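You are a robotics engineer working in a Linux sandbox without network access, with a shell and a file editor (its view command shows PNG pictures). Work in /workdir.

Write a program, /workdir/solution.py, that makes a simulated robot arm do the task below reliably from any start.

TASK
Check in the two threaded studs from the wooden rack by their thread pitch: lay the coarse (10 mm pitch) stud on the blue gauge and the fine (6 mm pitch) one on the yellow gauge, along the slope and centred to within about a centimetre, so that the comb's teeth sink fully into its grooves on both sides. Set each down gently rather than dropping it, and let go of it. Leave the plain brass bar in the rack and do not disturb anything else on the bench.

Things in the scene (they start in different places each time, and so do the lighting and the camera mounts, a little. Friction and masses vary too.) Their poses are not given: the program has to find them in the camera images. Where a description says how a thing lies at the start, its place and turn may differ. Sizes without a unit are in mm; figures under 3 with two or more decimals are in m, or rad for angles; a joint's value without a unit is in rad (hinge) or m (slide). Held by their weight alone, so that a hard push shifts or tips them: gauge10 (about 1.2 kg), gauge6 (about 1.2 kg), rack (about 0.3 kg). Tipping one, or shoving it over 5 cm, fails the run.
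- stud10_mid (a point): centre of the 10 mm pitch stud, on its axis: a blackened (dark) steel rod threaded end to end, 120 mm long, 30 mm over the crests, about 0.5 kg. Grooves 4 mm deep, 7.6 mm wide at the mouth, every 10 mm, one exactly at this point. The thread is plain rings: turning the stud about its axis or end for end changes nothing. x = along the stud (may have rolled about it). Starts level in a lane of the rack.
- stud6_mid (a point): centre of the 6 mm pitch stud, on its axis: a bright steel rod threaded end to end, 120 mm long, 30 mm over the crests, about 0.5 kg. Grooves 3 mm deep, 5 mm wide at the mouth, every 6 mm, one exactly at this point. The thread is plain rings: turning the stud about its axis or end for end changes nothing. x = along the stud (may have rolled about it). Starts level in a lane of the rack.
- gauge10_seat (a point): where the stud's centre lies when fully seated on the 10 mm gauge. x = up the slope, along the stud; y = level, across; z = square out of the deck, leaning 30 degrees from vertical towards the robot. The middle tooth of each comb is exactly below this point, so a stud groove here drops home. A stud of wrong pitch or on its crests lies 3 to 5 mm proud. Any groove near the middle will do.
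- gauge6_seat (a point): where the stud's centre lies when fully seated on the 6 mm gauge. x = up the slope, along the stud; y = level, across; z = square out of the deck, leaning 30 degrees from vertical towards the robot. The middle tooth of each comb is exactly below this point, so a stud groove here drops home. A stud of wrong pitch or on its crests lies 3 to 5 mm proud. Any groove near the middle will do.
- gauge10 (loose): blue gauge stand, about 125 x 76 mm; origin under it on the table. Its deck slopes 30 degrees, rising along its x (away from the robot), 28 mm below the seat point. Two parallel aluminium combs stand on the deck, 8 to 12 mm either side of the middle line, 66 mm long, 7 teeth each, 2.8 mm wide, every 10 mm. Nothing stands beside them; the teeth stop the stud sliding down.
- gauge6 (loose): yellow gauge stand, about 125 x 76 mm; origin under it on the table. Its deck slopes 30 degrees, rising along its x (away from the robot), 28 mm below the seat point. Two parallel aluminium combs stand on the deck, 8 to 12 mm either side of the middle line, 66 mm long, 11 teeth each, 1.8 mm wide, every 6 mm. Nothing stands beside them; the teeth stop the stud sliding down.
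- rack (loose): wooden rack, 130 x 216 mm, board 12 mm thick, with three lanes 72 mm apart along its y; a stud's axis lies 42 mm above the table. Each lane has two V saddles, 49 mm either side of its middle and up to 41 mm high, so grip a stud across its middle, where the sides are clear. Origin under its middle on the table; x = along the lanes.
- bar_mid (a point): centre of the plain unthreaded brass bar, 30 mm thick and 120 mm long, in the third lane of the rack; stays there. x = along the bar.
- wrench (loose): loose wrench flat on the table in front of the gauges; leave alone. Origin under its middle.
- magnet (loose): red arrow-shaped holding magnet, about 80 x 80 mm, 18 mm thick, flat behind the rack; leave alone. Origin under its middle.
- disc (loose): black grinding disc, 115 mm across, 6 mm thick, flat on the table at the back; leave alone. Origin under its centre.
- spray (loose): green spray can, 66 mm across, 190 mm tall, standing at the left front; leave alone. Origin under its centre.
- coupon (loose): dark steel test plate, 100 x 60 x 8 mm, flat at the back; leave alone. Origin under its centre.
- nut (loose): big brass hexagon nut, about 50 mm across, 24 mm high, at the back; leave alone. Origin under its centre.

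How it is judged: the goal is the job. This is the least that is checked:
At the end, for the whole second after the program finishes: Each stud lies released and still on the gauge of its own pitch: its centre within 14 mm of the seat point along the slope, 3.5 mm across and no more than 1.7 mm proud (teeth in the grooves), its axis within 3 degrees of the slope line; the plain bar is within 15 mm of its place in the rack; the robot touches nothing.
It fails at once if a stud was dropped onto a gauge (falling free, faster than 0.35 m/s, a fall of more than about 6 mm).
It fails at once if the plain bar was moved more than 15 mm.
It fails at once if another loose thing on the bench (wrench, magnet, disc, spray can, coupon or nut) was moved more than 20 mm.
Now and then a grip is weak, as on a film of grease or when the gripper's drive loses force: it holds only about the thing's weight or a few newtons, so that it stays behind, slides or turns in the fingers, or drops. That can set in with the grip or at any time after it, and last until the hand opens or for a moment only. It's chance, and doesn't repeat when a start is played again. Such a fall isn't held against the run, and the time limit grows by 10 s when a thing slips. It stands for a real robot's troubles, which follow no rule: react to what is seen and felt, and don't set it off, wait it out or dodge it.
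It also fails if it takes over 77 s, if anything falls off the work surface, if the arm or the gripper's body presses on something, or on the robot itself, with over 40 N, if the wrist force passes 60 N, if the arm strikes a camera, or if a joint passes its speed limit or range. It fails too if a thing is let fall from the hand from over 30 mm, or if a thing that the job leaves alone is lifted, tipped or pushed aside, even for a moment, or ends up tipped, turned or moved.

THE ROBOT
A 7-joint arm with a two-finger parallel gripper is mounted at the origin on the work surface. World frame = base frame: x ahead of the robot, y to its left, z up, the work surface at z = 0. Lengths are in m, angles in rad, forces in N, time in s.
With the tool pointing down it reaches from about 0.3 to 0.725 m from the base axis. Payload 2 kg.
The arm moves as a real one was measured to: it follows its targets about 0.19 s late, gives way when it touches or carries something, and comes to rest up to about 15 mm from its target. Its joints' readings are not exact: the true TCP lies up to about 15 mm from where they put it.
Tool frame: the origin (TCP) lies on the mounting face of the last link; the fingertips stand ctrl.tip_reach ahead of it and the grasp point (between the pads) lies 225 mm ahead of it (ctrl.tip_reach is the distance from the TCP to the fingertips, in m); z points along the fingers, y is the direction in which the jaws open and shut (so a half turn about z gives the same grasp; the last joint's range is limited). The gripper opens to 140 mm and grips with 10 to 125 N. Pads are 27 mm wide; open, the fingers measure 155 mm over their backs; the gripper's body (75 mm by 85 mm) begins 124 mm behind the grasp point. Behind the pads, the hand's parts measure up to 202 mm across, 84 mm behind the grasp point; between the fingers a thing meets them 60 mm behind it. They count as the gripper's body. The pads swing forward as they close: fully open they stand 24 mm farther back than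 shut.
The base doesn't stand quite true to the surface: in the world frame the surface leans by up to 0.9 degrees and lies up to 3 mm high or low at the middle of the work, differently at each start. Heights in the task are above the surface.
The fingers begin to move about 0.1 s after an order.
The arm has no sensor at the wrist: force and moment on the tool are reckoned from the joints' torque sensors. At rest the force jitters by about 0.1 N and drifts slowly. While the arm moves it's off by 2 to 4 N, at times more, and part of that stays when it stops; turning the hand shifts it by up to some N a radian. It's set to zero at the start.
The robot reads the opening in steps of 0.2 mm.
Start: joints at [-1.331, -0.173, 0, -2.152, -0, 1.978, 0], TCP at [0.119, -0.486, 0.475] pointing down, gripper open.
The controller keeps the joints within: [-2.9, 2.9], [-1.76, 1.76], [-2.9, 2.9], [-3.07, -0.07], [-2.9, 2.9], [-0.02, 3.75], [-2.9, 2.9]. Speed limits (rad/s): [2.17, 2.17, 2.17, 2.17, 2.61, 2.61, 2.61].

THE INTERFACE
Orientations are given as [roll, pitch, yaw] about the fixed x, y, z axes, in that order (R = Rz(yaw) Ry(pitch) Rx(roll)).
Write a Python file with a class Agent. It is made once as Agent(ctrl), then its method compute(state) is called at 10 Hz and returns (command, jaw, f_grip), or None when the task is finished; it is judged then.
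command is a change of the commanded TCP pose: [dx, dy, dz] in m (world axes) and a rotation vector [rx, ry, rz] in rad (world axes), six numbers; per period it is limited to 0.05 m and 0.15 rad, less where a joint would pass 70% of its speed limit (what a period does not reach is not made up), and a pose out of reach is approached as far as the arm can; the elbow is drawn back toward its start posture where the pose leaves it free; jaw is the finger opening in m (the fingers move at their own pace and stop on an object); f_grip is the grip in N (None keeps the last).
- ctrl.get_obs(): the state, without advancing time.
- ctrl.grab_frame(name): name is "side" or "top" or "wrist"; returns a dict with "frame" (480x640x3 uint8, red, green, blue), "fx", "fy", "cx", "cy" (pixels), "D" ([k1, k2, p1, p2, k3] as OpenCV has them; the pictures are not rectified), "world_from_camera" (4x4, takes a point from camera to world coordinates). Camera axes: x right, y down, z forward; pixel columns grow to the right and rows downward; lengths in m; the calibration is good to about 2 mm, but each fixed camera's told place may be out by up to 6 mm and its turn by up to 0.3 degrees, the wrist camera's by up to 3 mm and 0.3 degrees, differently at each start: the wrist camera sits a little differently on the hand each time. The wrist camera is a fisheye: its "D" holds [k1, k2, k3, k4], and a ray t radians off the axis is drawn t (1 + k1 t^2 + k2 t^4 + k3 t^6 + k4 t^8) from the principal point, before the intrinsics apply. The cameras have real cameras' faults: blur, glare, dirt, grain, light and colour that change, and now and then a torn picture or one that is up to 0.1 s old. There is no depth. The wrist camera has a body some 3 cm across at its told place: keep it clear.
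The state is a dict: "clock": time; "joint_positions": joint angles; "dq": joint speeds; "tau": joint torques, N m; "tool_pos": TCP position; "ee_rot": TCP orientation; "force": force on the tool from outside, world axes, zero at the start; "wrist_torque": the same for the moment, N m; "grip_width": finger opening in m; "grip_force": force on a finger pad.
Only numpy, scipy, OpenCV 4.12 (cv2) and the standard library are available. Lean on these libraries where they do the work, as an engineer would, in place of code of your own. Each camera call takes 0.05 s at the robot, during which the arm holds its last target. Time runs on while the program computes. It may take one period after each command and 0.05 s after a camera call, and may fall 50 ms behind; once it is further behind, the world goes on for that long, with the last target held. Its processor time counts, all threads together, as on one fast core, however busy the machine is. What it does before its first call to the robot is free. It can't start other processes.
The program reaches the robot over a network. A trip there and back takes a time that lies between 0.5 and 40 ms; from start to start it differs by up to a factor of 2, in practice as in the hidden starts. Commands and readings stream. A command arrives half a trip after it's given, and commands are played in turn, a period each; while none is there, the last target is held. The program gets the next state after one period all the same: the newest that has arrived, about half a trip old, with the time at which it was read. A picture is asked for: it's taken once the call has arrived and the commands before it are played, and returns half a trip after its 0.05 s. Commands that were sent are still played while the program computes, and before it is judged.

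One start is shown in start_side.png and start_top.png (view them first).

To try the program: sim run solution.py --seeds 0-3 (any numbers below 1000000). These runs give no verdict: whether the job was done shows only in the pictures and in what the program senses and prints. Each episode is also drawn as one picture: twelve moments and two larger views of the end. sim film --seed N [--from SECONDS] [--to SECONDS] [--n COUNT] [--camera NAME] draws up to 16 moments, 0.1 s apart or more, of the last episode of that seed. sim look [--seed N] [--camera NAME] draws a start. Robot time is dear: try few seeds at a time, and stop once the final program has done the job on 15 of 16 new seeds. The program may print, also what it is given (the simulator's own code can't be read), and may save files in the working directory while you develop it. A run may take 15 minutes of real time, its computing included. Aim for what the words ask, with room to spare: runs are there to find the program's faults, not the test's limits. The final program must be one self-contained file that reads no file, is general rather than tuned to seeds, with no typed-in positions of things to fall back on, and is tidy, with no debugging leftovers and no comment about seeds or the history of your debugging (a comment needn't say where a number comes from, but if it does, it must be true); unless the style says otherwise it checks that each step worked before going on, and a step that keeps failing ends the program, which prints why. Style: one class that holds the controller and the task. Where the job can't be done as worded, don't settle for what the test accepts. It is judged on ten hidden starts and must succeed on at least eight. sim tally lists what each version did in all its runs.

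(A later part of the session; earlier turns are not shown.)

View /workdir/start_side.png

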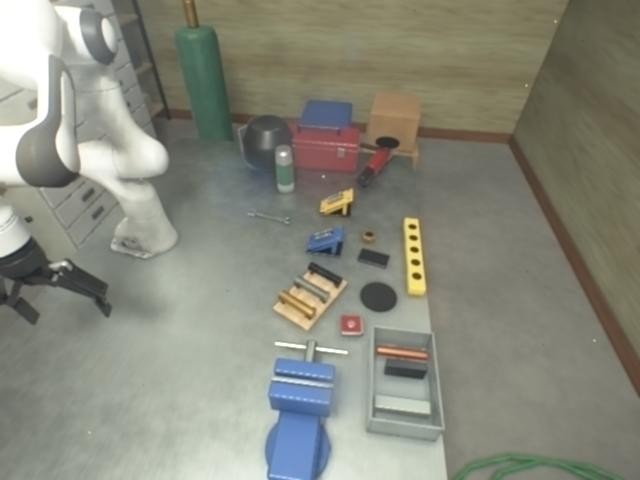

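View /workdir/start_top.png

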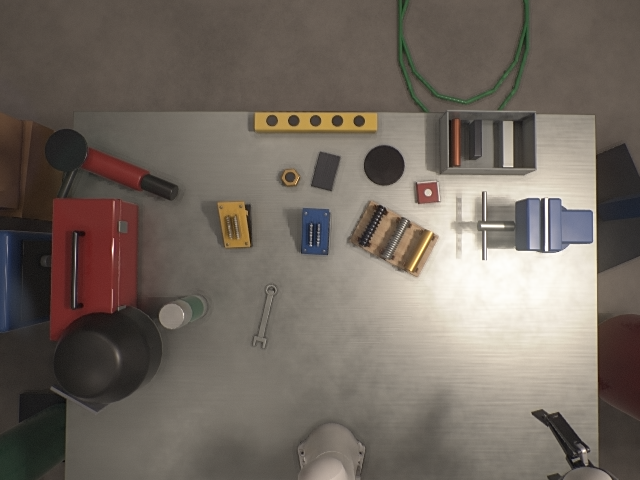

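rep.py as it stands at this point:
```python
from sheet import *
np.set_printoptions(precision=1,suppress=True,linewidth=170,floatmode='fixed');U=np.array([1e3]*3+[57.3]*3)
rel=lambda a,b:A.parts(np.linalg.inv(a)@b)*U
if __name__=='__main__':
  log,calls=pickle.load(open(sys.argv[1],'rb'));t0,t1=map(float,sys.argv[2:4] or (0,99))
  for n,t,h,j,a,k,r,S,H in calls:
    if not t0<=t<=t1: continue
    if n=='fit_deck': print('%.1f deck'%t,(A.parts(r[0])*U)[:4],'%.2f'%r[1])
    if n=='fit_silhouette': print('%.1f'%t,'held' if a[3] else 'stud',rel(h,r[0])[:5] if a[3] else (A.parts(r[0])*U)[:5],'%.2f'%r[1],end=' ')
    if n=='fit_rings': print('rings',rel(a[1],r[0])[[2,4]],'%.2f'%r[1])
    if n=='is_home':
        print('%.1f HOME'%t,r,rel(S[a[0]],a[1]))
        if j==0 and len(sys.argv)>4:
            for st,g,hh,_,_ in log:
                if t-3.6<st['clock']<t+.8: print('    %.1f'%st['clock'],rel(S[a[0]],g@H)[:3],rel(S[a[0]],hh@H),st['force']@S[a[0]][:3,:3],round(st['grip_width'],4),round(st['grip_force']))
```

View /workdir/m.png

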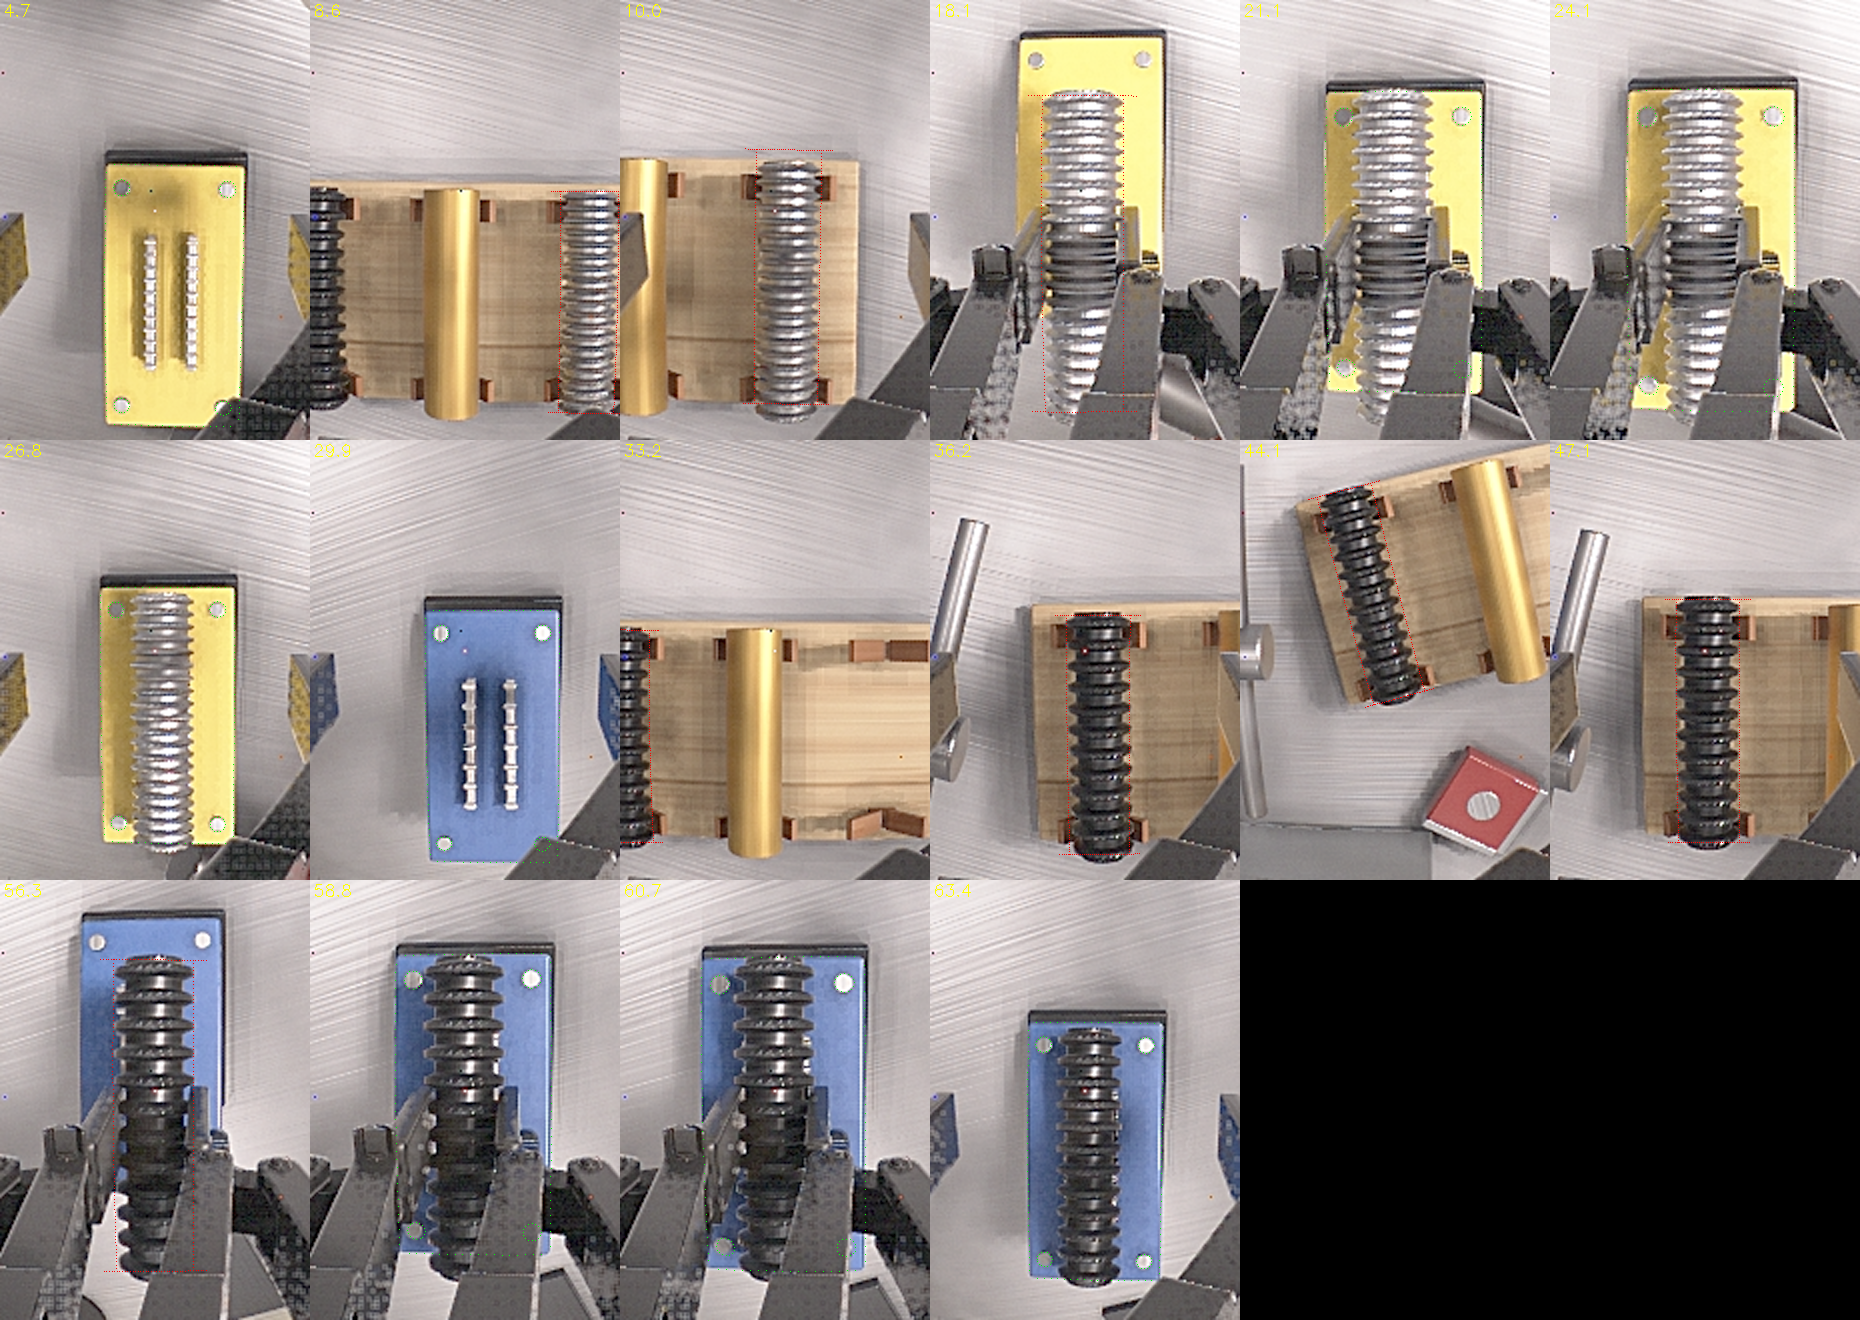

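```bash
cd /workdir; cat > tr.py <<'E'
from rep import *
log,calls=pickle.load(open(sys.argv[1],'rb'));t0,t1=map(float,sys.argv[2:4])
for st,g,h,s,j in log[::int((sys.argv[4:] or [1])[0])]:
    if t0<=st['clock']<=t1: print('%.1f'%st['clock'],(A.parts(g)*U)[:3],(A.change(g,h)*U),'trim',(A.change(g,s)*U)[:3],st['force'],'%.1f %.0f'%(st['grip_width']*1e3,st['grip_force']))
E
python3 tr.py d/r_b_* 36.4 42.4 2; python3 tr.py d/r_b_* 48 54 3; sim film --seed 0 --from 37.5 --to 42 --n 6 --camera wrist; python3 - <<'E'
from rep import *
import glob
log,calls=pickle.load(open(glob.glob('d/r_b_*')[0],'rb'))
save([draw(c[4][0],[],[c[6][0]],'%.1f'%c[1],S=3.5,x0=225,y0=210,w=130,h=120) for c in calls if c[0]=='fit_deck' and 58.5<c[1]<59.5],4)
E
```

View /workdir/m.png

```text
36.7 [ 607.1 -341.9  103.9] [-18.0  -6.5   8.8  -0.0   1.3  -0.3] trim [30.0 11.0 -4.0] [-23.7  -9.7   8.9] 100.0 7
36.9 [ 622.7 -337.7   92.6] [-28.2 -23.4  23.7  -1.8   0.3   0.1] trim [30.0 11.0 -4.0] [-19.7 -14.7   8.4] 57.8 6
37.1 [ 628.7 -336.1   88.3] [-32.9 -26.0  27.8  -2.2   0.7   0.1] trim [30.0 11.0 -4.0] [-28.3 -13.1  16.3] 56.1 11
37.3 [ 628.7 -336.1   88.3] [-32.1 -25.8  27.9  -2.4   1.8  -0.4] trim [30.0 16.1 -9.4] [-30.6 -14.1  20.6] 56.1 12
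37.5 [ 628.7 -336.1   88.3] [-31.8 -25.7  27.8  -2.4   2.2  -0.5] trim [ 30.0  26.4 -20.5] [-32.1 -14.8  23.1] 56.1 13
37.7 [ 628.7 -336.1   88.3] [-31.9 -25.2  27.2  -2.4   2.2  -0.4] trim [ 30.0  30.0 -30.0] [-32.2 -17.3  29.5] 56.1 14
37.9 [ 628.7 -336.1   88.3] [-32.0 -25.1  26.8  -2.5   2.0  -0.4] trim [ 30.0  30.0 -30.0] [-33.4 -17.1  34.6] 56.1 15
38.1 [ 628.7 -336.1   88.3] [-32.1 -25.1  26.7  -2.4   1.8  -0.4] trim [ 30.0  30.0 -30.0] [-32.9 -16.7  34.6] 56.1 15
38.3 [ 628.7 -336.1   88.3] [-32.2 -25.4  26.8  -2.0   1.6  -0.4] trim [ 30.0  30.0 -30.0] [-32.0 -17.0  34.7] 56.1 15
38.5 [ 628.7 -336.1   88.3] [-32.4 -25.7  26.9  -1.6   1.4  -0.1] trim [ 30.0  30.0 -30.0] [-32.6 -15.9  35.6] 56.1 15
38.7 [ 628.7 -336.1   88.3] [-32.5 -25.9  27.0  -1.3   1.3   0.0] trim [ 30.0  30.0 -30.0] [-33.3 -15.0  35.1] 56.1 15
38.9 [ 628.7 -336.1   88.3] [-32.5 -25.9  27.0  -1.2   1.2   0.0] trim [ 30.0  30.0 -30.0] [-33.2 -15.2  35.1] 56.1 15
39.1 [ 627.8 -336.3   83.0] [-31.6 -25.7  32.3  -1.2   1.2   0.0] trim [ 30.0  30.0 -30.0] [-33.3 -15.1  35.1] 56.1 15
39.3 [ 625.8 -336.8   71.0] [-29.6 -25.2  44.2  -1.2   1.2   0.0] trim [ 30.0  30.0 -30.0] [-33.3 -14.9  35.8] 56.1 15
39.5 [ 623.5 -337.3   58.0] [-27.7 -24.6  56.9  -1.1   1.2   0.1] trim [ 30.0  30.0 -30.0] [-31.8 -15.0  40.0] 56.1 15
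39.7 [ 622.1 -337.7   49.6] [-4.1 -1.3 36.1  2.1 -1.9  1.0] trim [ 30.0  30.0 -30.0] [-10.9  -6.4   4.0] 56.1 0
39.9 [ 622.0 -337.7   48.9] [ 22.0  24.4 -10.0   4.1  -4.1   2.1] trim [ 25.7  25.2 -27.2] [-11.5  -6.4   4.1] 56.1 3
40.1 [ 622.0 -337.7   48.9] [ 22.3  24.4 -10.4   4.3  -4.3   1.9] trim [ 16.8  15.4 -22.9] [-13.0  -4.3  11.5] 56.1 7
40.3 [ 622.0 -337.7   48.9] [ 22.2  24.1 -10.3   4.3  -4.3   1.8] trim [  7.9   5.7 -18.8] [-11.7  -2.5  10.2] 56.1 6
40.5 [ 622.0 -337.7   48.9] [ 21.2  22.6 -10.2   4.0  -4.1   1.3] trim [ -0.7  -3.6 -14.7] [-9.3 -0.9  6.8] 56.1 5
40.7 [ 622.0 -337.7   48.9] [ 13.3  13.8 -10.2   2.5  -2.8   0.6] trim [ -7.0 -10.1 -10.6] [-7.9 -2.2  4.9] 56.1 2
40.9 [ 622.0 -337.7   48.9] [  5.4   5.6 -10.2   1.2  -1.4   0.3] trim [ -7.0 -10.1 -10.6] [-6.4 -1.6  0.3] 56.1 1
41.1 [ 622.0 -337.7   48.9] [ 0.7 -3.4 -8.4 -0.2 -0.6 -0.2] trim [ -7.0 -10.1 -10.6] [-9.9 -3.4  6.1] 26.9 71
41.3 [ 622.0 -337.7   48.9] [-0.2 -3.6 -8.6 -0.2 -0.4 -0.4] trim [ -7.0 -10.1 -10.6] [-7.6 -4.7  2.8] 28.2 28
41.5 [ 622.0 -337.7   75.0] [ -0.2  -3.6 -34.7  -0.2  -0.4  -0.4] trim [ -7.0 -10.1 -10.6] [-7.6 -4.7  1.9] 28.6 22
41.7 [ 621.7 -335.8  126.4] [ -1.7  -6.1 -83.1  -0.2   0.1  -0.3] trim [ -7.0 -10.1 -10.6] [-9.8 -4.8 -3.5] 28.6 20
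41.9 [ 618.5 -313.8  162.9] [  1.3 -29.3 -90.3  -0.1   2.4   1.0] trim [ -7.0 -10.1 -10.6] [-9.6 -7.1  2.4] 25.7 19
42.1 [ 618.5 -313.8  162.9] [  5.4 -26.0 -32.3  -0.9   1.0   0.5] trim [ -7.0 -10.1 -10.6] [-9.5 -7.5 -0.0] 0.0 0
42.3 [ 618.7 -314.4  163.0] [  4.5 -13.6  -6.3  -1.3   0.5   0.6] trim [ -7.0 -10.1 -10.6] [-10.1  -6.3   1.3] 43.1 0
48.0 [ 618.3 -344.3   88.9] [-12.6  -8.5   0.1  -0.2   0.3   1.2] trim [  2.0 -12.6  -4.5] [-9.5 -6.4  1.9] 56.1 0
48.3 [ 618.3 -344.3   88.9] [ 1.5 -7.3 -8.6 -0.6 -0.0  1.5] trim [ 2.8 -8.6 -0.1] [-12.0  -6.6   1.4] 56.1 1
48.6 [ 618.3 -344.3   88.9] [ 2.2 -7.1 -4.2 -0.7  0.1  0.9] trim [ 1.7 -4.3  3.6] [-11.0  -6.1  -0.0] 56.1 0
48.9 [ 618.3 -344.3   88.9] [ 2.7 -6.8 -1.4 -0.8  0.0  0.3] trim [ 0.1 -0.2  4.7] [-9.8 -5.1  0.5] 56.1 0
49.2 [ 618.3 -344.3   88.9] [ 2.6 -4.9 -1.6 -0.7  0.1  0.1] trim [-1.4  3.3  5.6] [-10.7  -5.6   1.5] 56.1 0
49.5 [ 618.3 -344.3   88.9] [ 3.0 -3.1 -1.8 -0.4  0.0 -0.0] trim [-3.1  5.4  6.7] [-10.3  -6.3   0.9] 56.1 0
49.8 [ 618.0 -344.4   87.5] [ 3.6 -2.0  0.8 -0.2 -0.1 -0.1] trim [-4.4  6.4  7.3] [-9.9 -6.6  0.8] 56.1 0
50.1 [ 614.8 -345.1   71.7] [ 5.2 -0.2 16.4 -0.1  0.1 -0.2] trim [-4.4  6.4  7.3] [-8.5 -7.1  1.2] 56.1 0
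50.4 [ 611.1 -346.0   53.7] [ 0.2  4.6 22.1  0.5  1.2 -0.2] trim [-4.4  6.4  7.3] [-9.6 -5.6  1.1] 56.1 0
50.7 [ 610.2 -346.2   49.8] [-3.7  6.4  9.0  0.6  1.4 -0.1] trim [-3.5  5.2  6.2] [-9.8 -7.1  1.8] 56.1 0
51.0 [ 610.2 -346.2   49.8] [-3.2  6.0  8.0  0.5  1.2 -0.2] trim [-1.4  1.5  1.5] [-11.5  -4.7   5.1] 56.1 2
51.3 [ 610.2 -346.2   49.8] [-2.6  5.8  7.6  0.3  0.8 -0.3] trim [ 0.3 -2.0 -3.2] [-13.1  -2.4   7.6] 56.1 2
51.6 [ 610.2 -346.2   49.8] [-2.3  5.6  7.3  0.2  0.4 -0.3] trim [ 1.3 -4.3 -6.2] [-13.3  -0.6  10.2] 56.1 3
51.9 [ 610.2 -346.2   49.8] [ 0.9  1.1  5.5 -0.2 -0.5 -0.4] trim [ 1.3 -4.3 -6.2] [-11.2  -3.6   6.1] 25.3 70
52.2 [ 610.2 -346.2   57.1] [ 0.9  1.2 -2.0 -0.1 -0.5 -0.4] trim [ 1.3 -4.3 -6.2] [-11.3  -4.2   7.3] 25.3 70
52.5 [ 609.9 -344.2  127.1] [  1.4  -0.9 -71.3  -0.2  -0.4  -0.3] trim [ 1.3 -4.3 -6.2] [-11.6  -5.7  -3.8] 25.3 69
52.8 [ 603.6 -302.1  165.0] [ 11.8 -47.1 -71.9  -0.6   1.6   2.1] trim [ 1.3 -4.3 -6.2] [-8.4 -7.1 -6.0] 25.3 69
53.1 [ 591.3 -220.7  165.0] [ 24.9 -98.0 -14.6  -0.4   4.4   5.4] trim [ 1.3 -4.3 -6.2] [-10.4  -8.5  -1.9] 25.3 69
53.4 [ 576.1 -120.5  165.0] [  35.4 -113.1  -19.4   -0.1    6.9    7.2] trim [ 1.3 -4.3 -6.2] [-9.8 -6.0 -5.6] 25.3 69
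53.7 [561.2 -21.7 165.0] [  32.9 -104.5  -20.6   -0.0    7.5    7.4] trim [ 1.3 -4.3 -6.2] [-9.2 -4.2 -7.0] 25.3 69
picture: /workdir/pics/part_0_0.png
```

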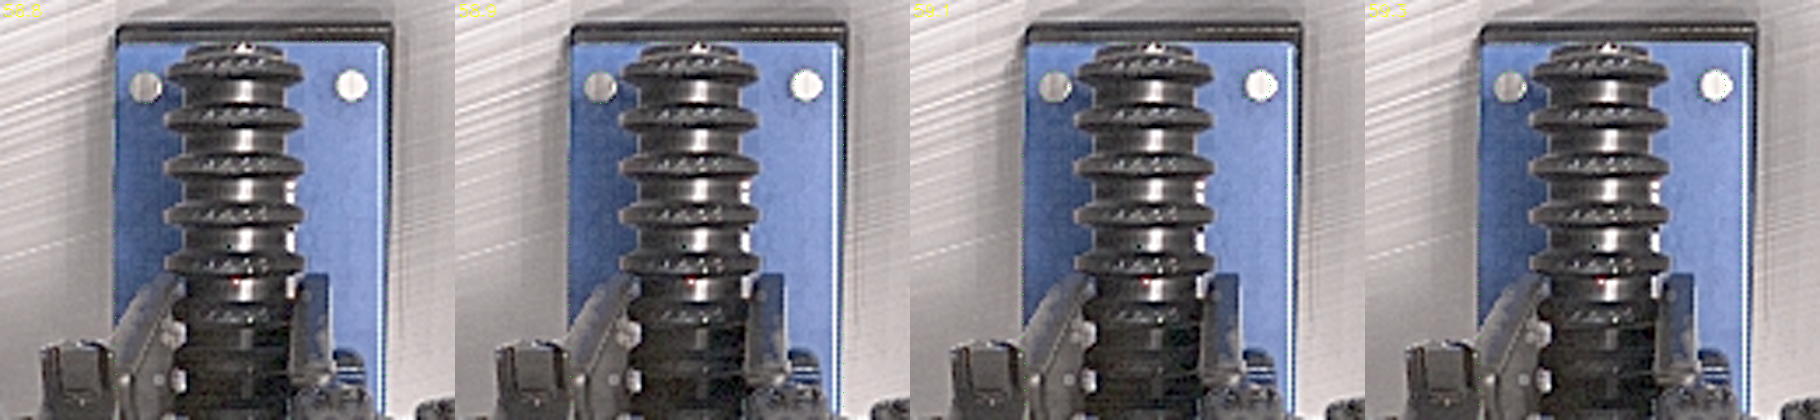

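View /workdir/pics/part_0_0.png

```bash
cd /workdir; python3 tr.py d/r_b_* 33.4 36.4 2; python3 - <<'E'
from rep import *
import glob
I=[];J=[]
for n in sorted(glob.glob('d/start*')):
    F=pickle.load(open(n,'rb'))[1]
    for k in('top','side'):
        c=A.project(F[k],np.array([.58,-.42,.07])).round().astype(int)-[70,60];print(k,c)
        I.append(cv2.resize(F[k]['frame'][c[1]:c[1]+120,c[0]:c[0]+140,::-1],None,fx=6,fy=6,interpolation=cv2.INTER_CUBIC))
save(I,2)
E
```

View /workdir/m.png

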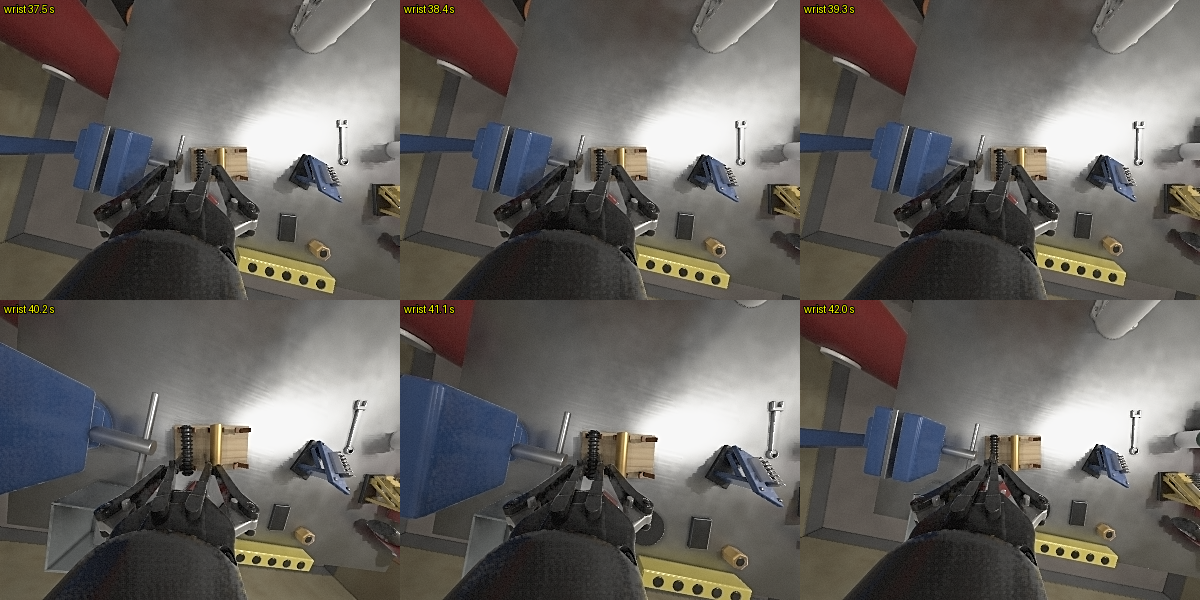

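```text
33.4 [ 561.0 -262.8  142.0] [-0.1  0.4  0.9  0.3 -0.1  0.3] trim [-0.7 -3.6  3.7] [-9.2 -5.6  1.9] 139.9 0
33.7 [ 566.9 -275.6  137.0] [-5.9 13.1  5.7  0.1  0.6  0.6] trim [-0.7 -3.6  3.7] [-9.4 -5.5  1.4] 139.9 0
33.9 [ 579.7 -303.8  126.1] [-17.5  37.9  16.2  -0.2   1.8   0.8] trim [-0.7 -3.6  3.7] [-10.6  -5.5   2.2] 121.9 0
34.1 [ 592.5 -331.9  115.3] [-26.1  45.8  22.4  -0.7   2.8   0.7] trim [-0.7 -3.6  3.7] [-10.4  -4.3   1.7] 100.0 0
34.3 [ 598.2 -344.3  110.4] [-24.9  25.4  17.1  -1.0   2.9   0.5] trim [-0.7 -3.6  3.7] [-10.3  -6.0   1.2] 100.0 0
34.5 [ 598.2 -344.3  110.4] [-16.3   0.9   5.8  -0.8   2.2   0.2] trim [-0.7 -3.6  3.7] [-10.8  -6.4   2.0] 100.0 0
34.7 [ 598.2 -344.3  110.4] [-11.4  -4.9   2.3  -0.7   1.9   0.2] trim [ 4.1 -1.8  2.8] [-10.8  -6.1   2.9] 100.0 0
34.9 [ 598.2 -344.3  110.4] [-10.6  -4.8   2.4  -0.6   1.8   0.2] trim [8.4 0.1 1.8] [-15.0  -6.1   3.5] 100.0 2
35.1 [ 598.2 -344.3  110.4] [-10.3  -4.9   2.4  -0.3   1.6   0.1] trim [12.6  2.1  0.8] [-17.2  -5.8   5.1] 100.0 4
35.3 [ 598.2 -344.3  110.4] [-10.1  -4.8   2.4  -0.1   1.5   0.0] trim [16.6  4.0 -0.1] [-19.4  -6.0   6.6] 100.0 5
35.5 [ 598.2 -344.3  110.4] [-9.8 -4.6  2.4  0.1  1.3 -0.2] trim [20.5  5.9 -1.1] [-20.6  -7.2   7.1] 100.0 6
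35.7 [ 598.2 -344.3  110.4] [-9.5 -4.4  2.4  0.2  1.2 -0.4] trim [24.4  7.7 -2.1] [-21.1  -8.5   7.4] 100.0 6
35.9 [ 598.2 -344.3  110.4] [-9.4 -4.2  2.4  0.2  1.2 -0.5] trim [28.1  9.4 -3.0] [-22.4  -9.4   7.9] 100.0 6
36.1 [ 598.2 -344.3  110.4] [-9.3 -4.1  2.3  0.0  1.3 -0.5] trim [30.0 11.0 -4.0] [-22.6 -10.0   8.8] 100.0 7
36.3 [ 598.2 -344.3  110.4] [-9.1 -4.1  2.3 -0.1  1.3 -0.5] trim [30.0 11.0 -4.0] [-23.5  -9.8   8.8] 100.0 7
top [410 188]
side [229 299]
top [408 190]
side [228 303]
```

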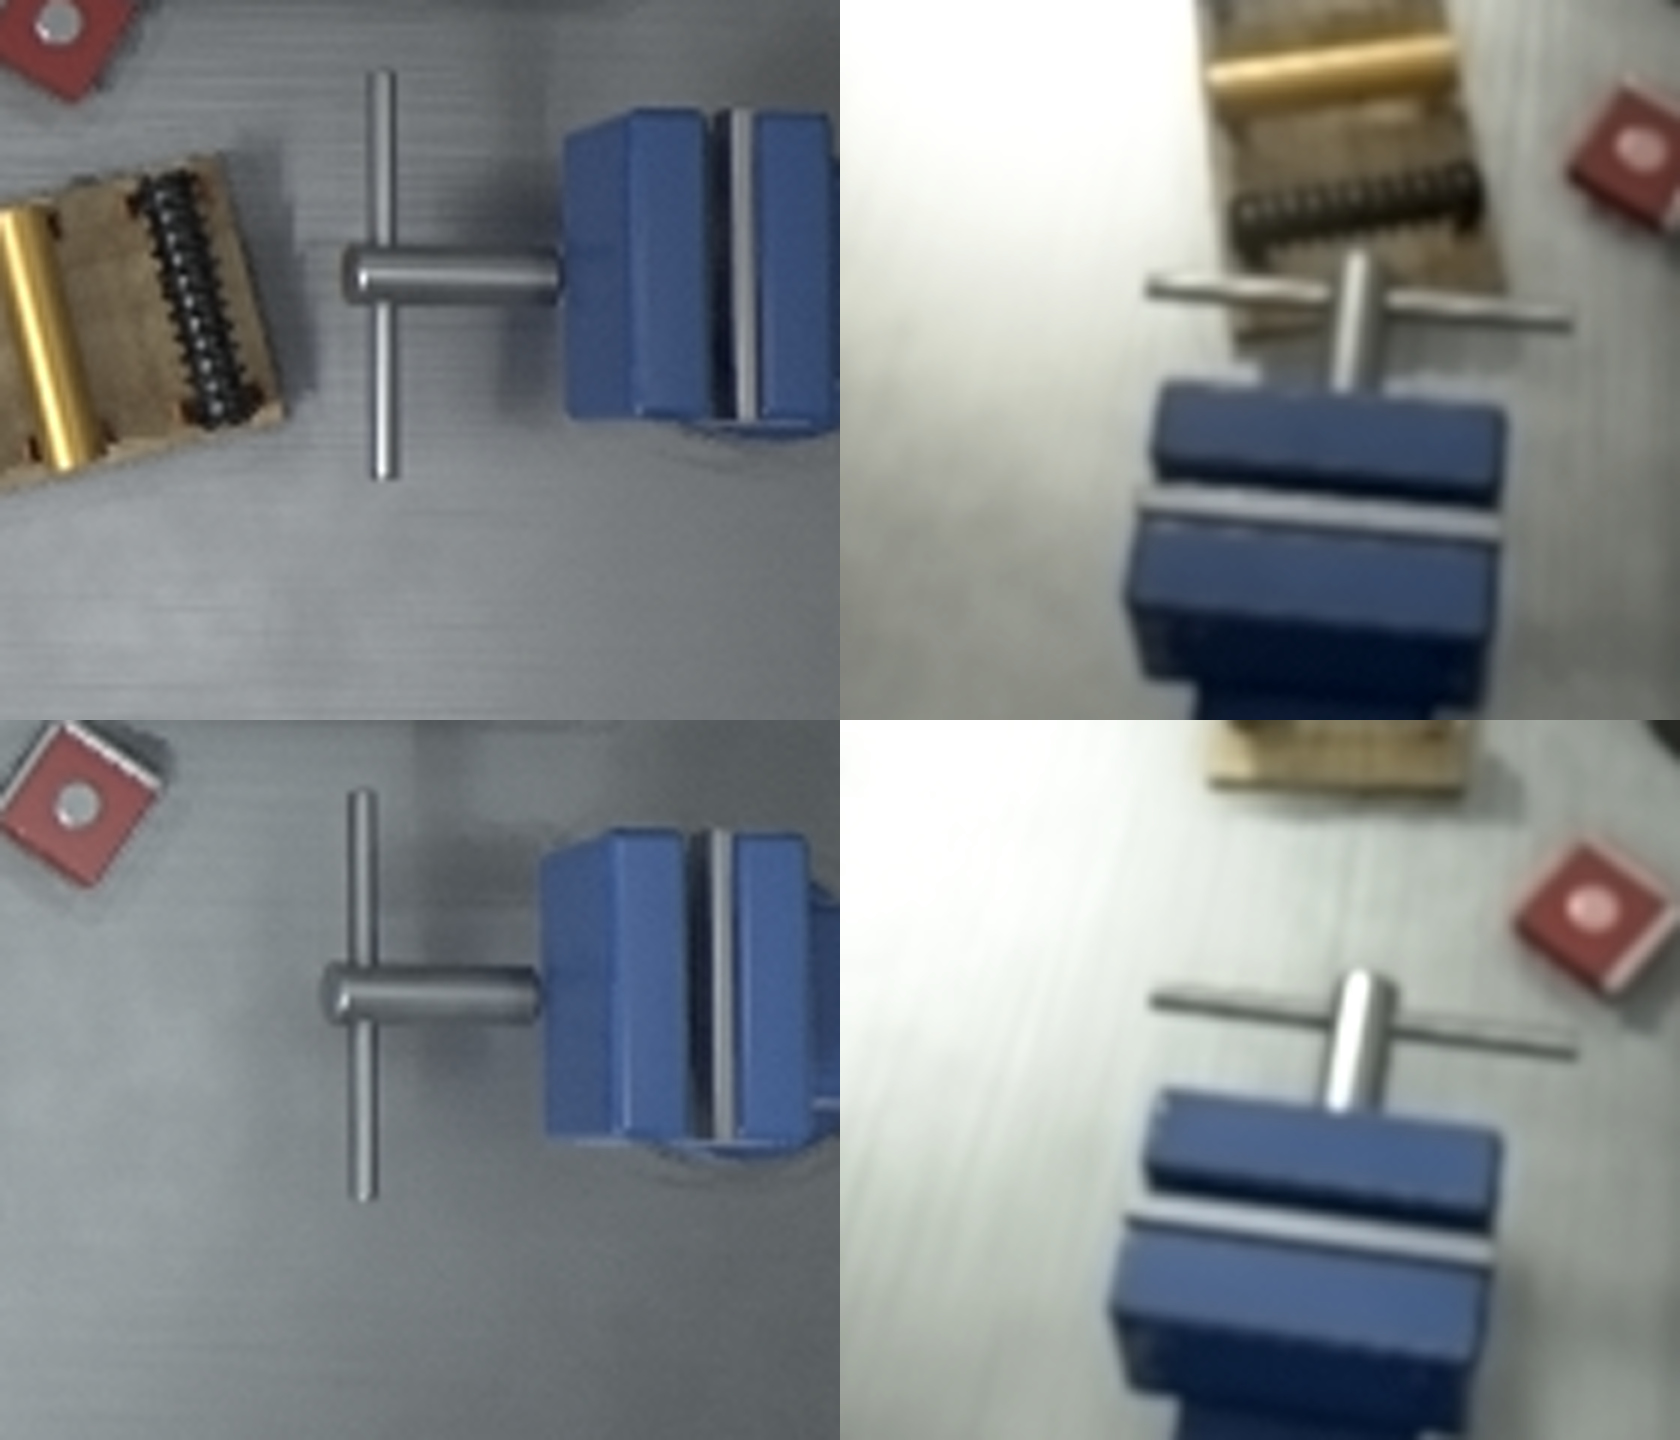

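```bash
cd /workdir; cat > t8.py <<'E'
from rep import *
import glob
Fs=[pickle.load(open(n,'rb'))[1] for n in sorted(glob.glob('d/start*'))]
O=[((410,188),(229,299)),((408,190),(228,303))]
P=[{'near':((385,480),(1146,284)),'far':((380,70),(1573,320)),'tip':((350,274),(1360,270)),'jawnear':((636,416),(1160,385)),'jawfar':((633,110),(1506,410))},
   {'near':((364,1200),(1150,995)),'far':((362,790),(1578,1048)),'tip':((331,993),(1365,988)),'jawnear':((618,1138),(1157,1090)),'jawfar':((616,830),(1505,1130))}]
for k,(F,o,p) in enumerate(zip(Fs,O,P)):
    for n,(a,b) in p.items():
        a=(np.array(a)-[0,720*k]+.5)/6-.5+o[0];b=(np.array(b)-[840,720*k]+.5)/6-.5+o[1]
        r=least_squares(lambda x:np.r_[A.project(F['top'],x)-a,A.project(F['side'],x)-b],[.5,-.4,.1]);print(n,r.x*1e3,r.fun)
# gripper outline in the wrist picture, on the plane of the links' near faces
log,calls=pickle.load(open(glob.glob('d/r_a_*')[0],'rb'));I=[]
for c in calls:
    if c[0]=='look' and round(c[1],1) in(13.0,13.8,4.6):
        v,h=c[6],c[2];z,y=np.mgrid[-.03:.13:.00025,-.08:.08:.00025]
        im=A.colours(v,A.points(h,-.0135,y,z))[...,::-1];im=(255*(im/255)**.55).astype(np.uint8);im[::40,::4]=(0,0,255);im[::4,::40]=(0,0,255);im[120]=im[:,320]=(0,255,0);I.append(im)
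save(I,3)
E
python3 t8.py; for s in $(seq 36 75); do sim look --seed $s --camera top >/dev/null; done; ls pics | grep look | sort -t_ -k2 -n | tail -41 | head -3;  python3 - <<'E'
from rep import *
import glob
N=sorted(glob.glob('pics/look_*'),key=lambda n:int(n[10:-4]));N=N[:6]+N[8:];I=[]
for s,n in enumerate(N):
    im=cv2.imread(n)[160:350,350:530].copy();cv2.putText(im,str(s),(3,16),0,.55,(0,0,255),2);I.append(im)
save(I,11,'m2.png')
E
```

View /workdir/m.png

View /workdir/m2.png

```text
near [ 528.1 -397.0   88.2] [ 0.0  0.0  0.0 -0.0]
far [ 709.2 -397.2   87.1] [ 0.1  0.7  0.6 -0.1]
tip [ 618.2 -382.5   87.8] [ 0.1  0.4  0.4 -0.0]
jawnear [ 555.1 -477.2  163.6] [ 0.0  0.2  0.2 -0.0]
jawfar [ 682.3 -477.0  166.0] [ 0.0  0.2  0.2 -0.0]
near [ 527.4 -391.4   78.0] [-0.0 -0.1 -0.1  0.0]
far [ 710.2 -391.9   75.6] [-0.0 -0.0 -0.0  0.0]
tip [ 618.5 -376.8   77.9] [ 0.0  0.1  0.1 -0.0]
jawnear [ 555.7 -470.8  156.8] [-0.1 -0.2 -0.2  0.0]
jawfar [ 684.9 -470.6  157.3] [-0.1 -0.6 -0.5  0.0]
look_38.png
look_39.png
look_40.png
```

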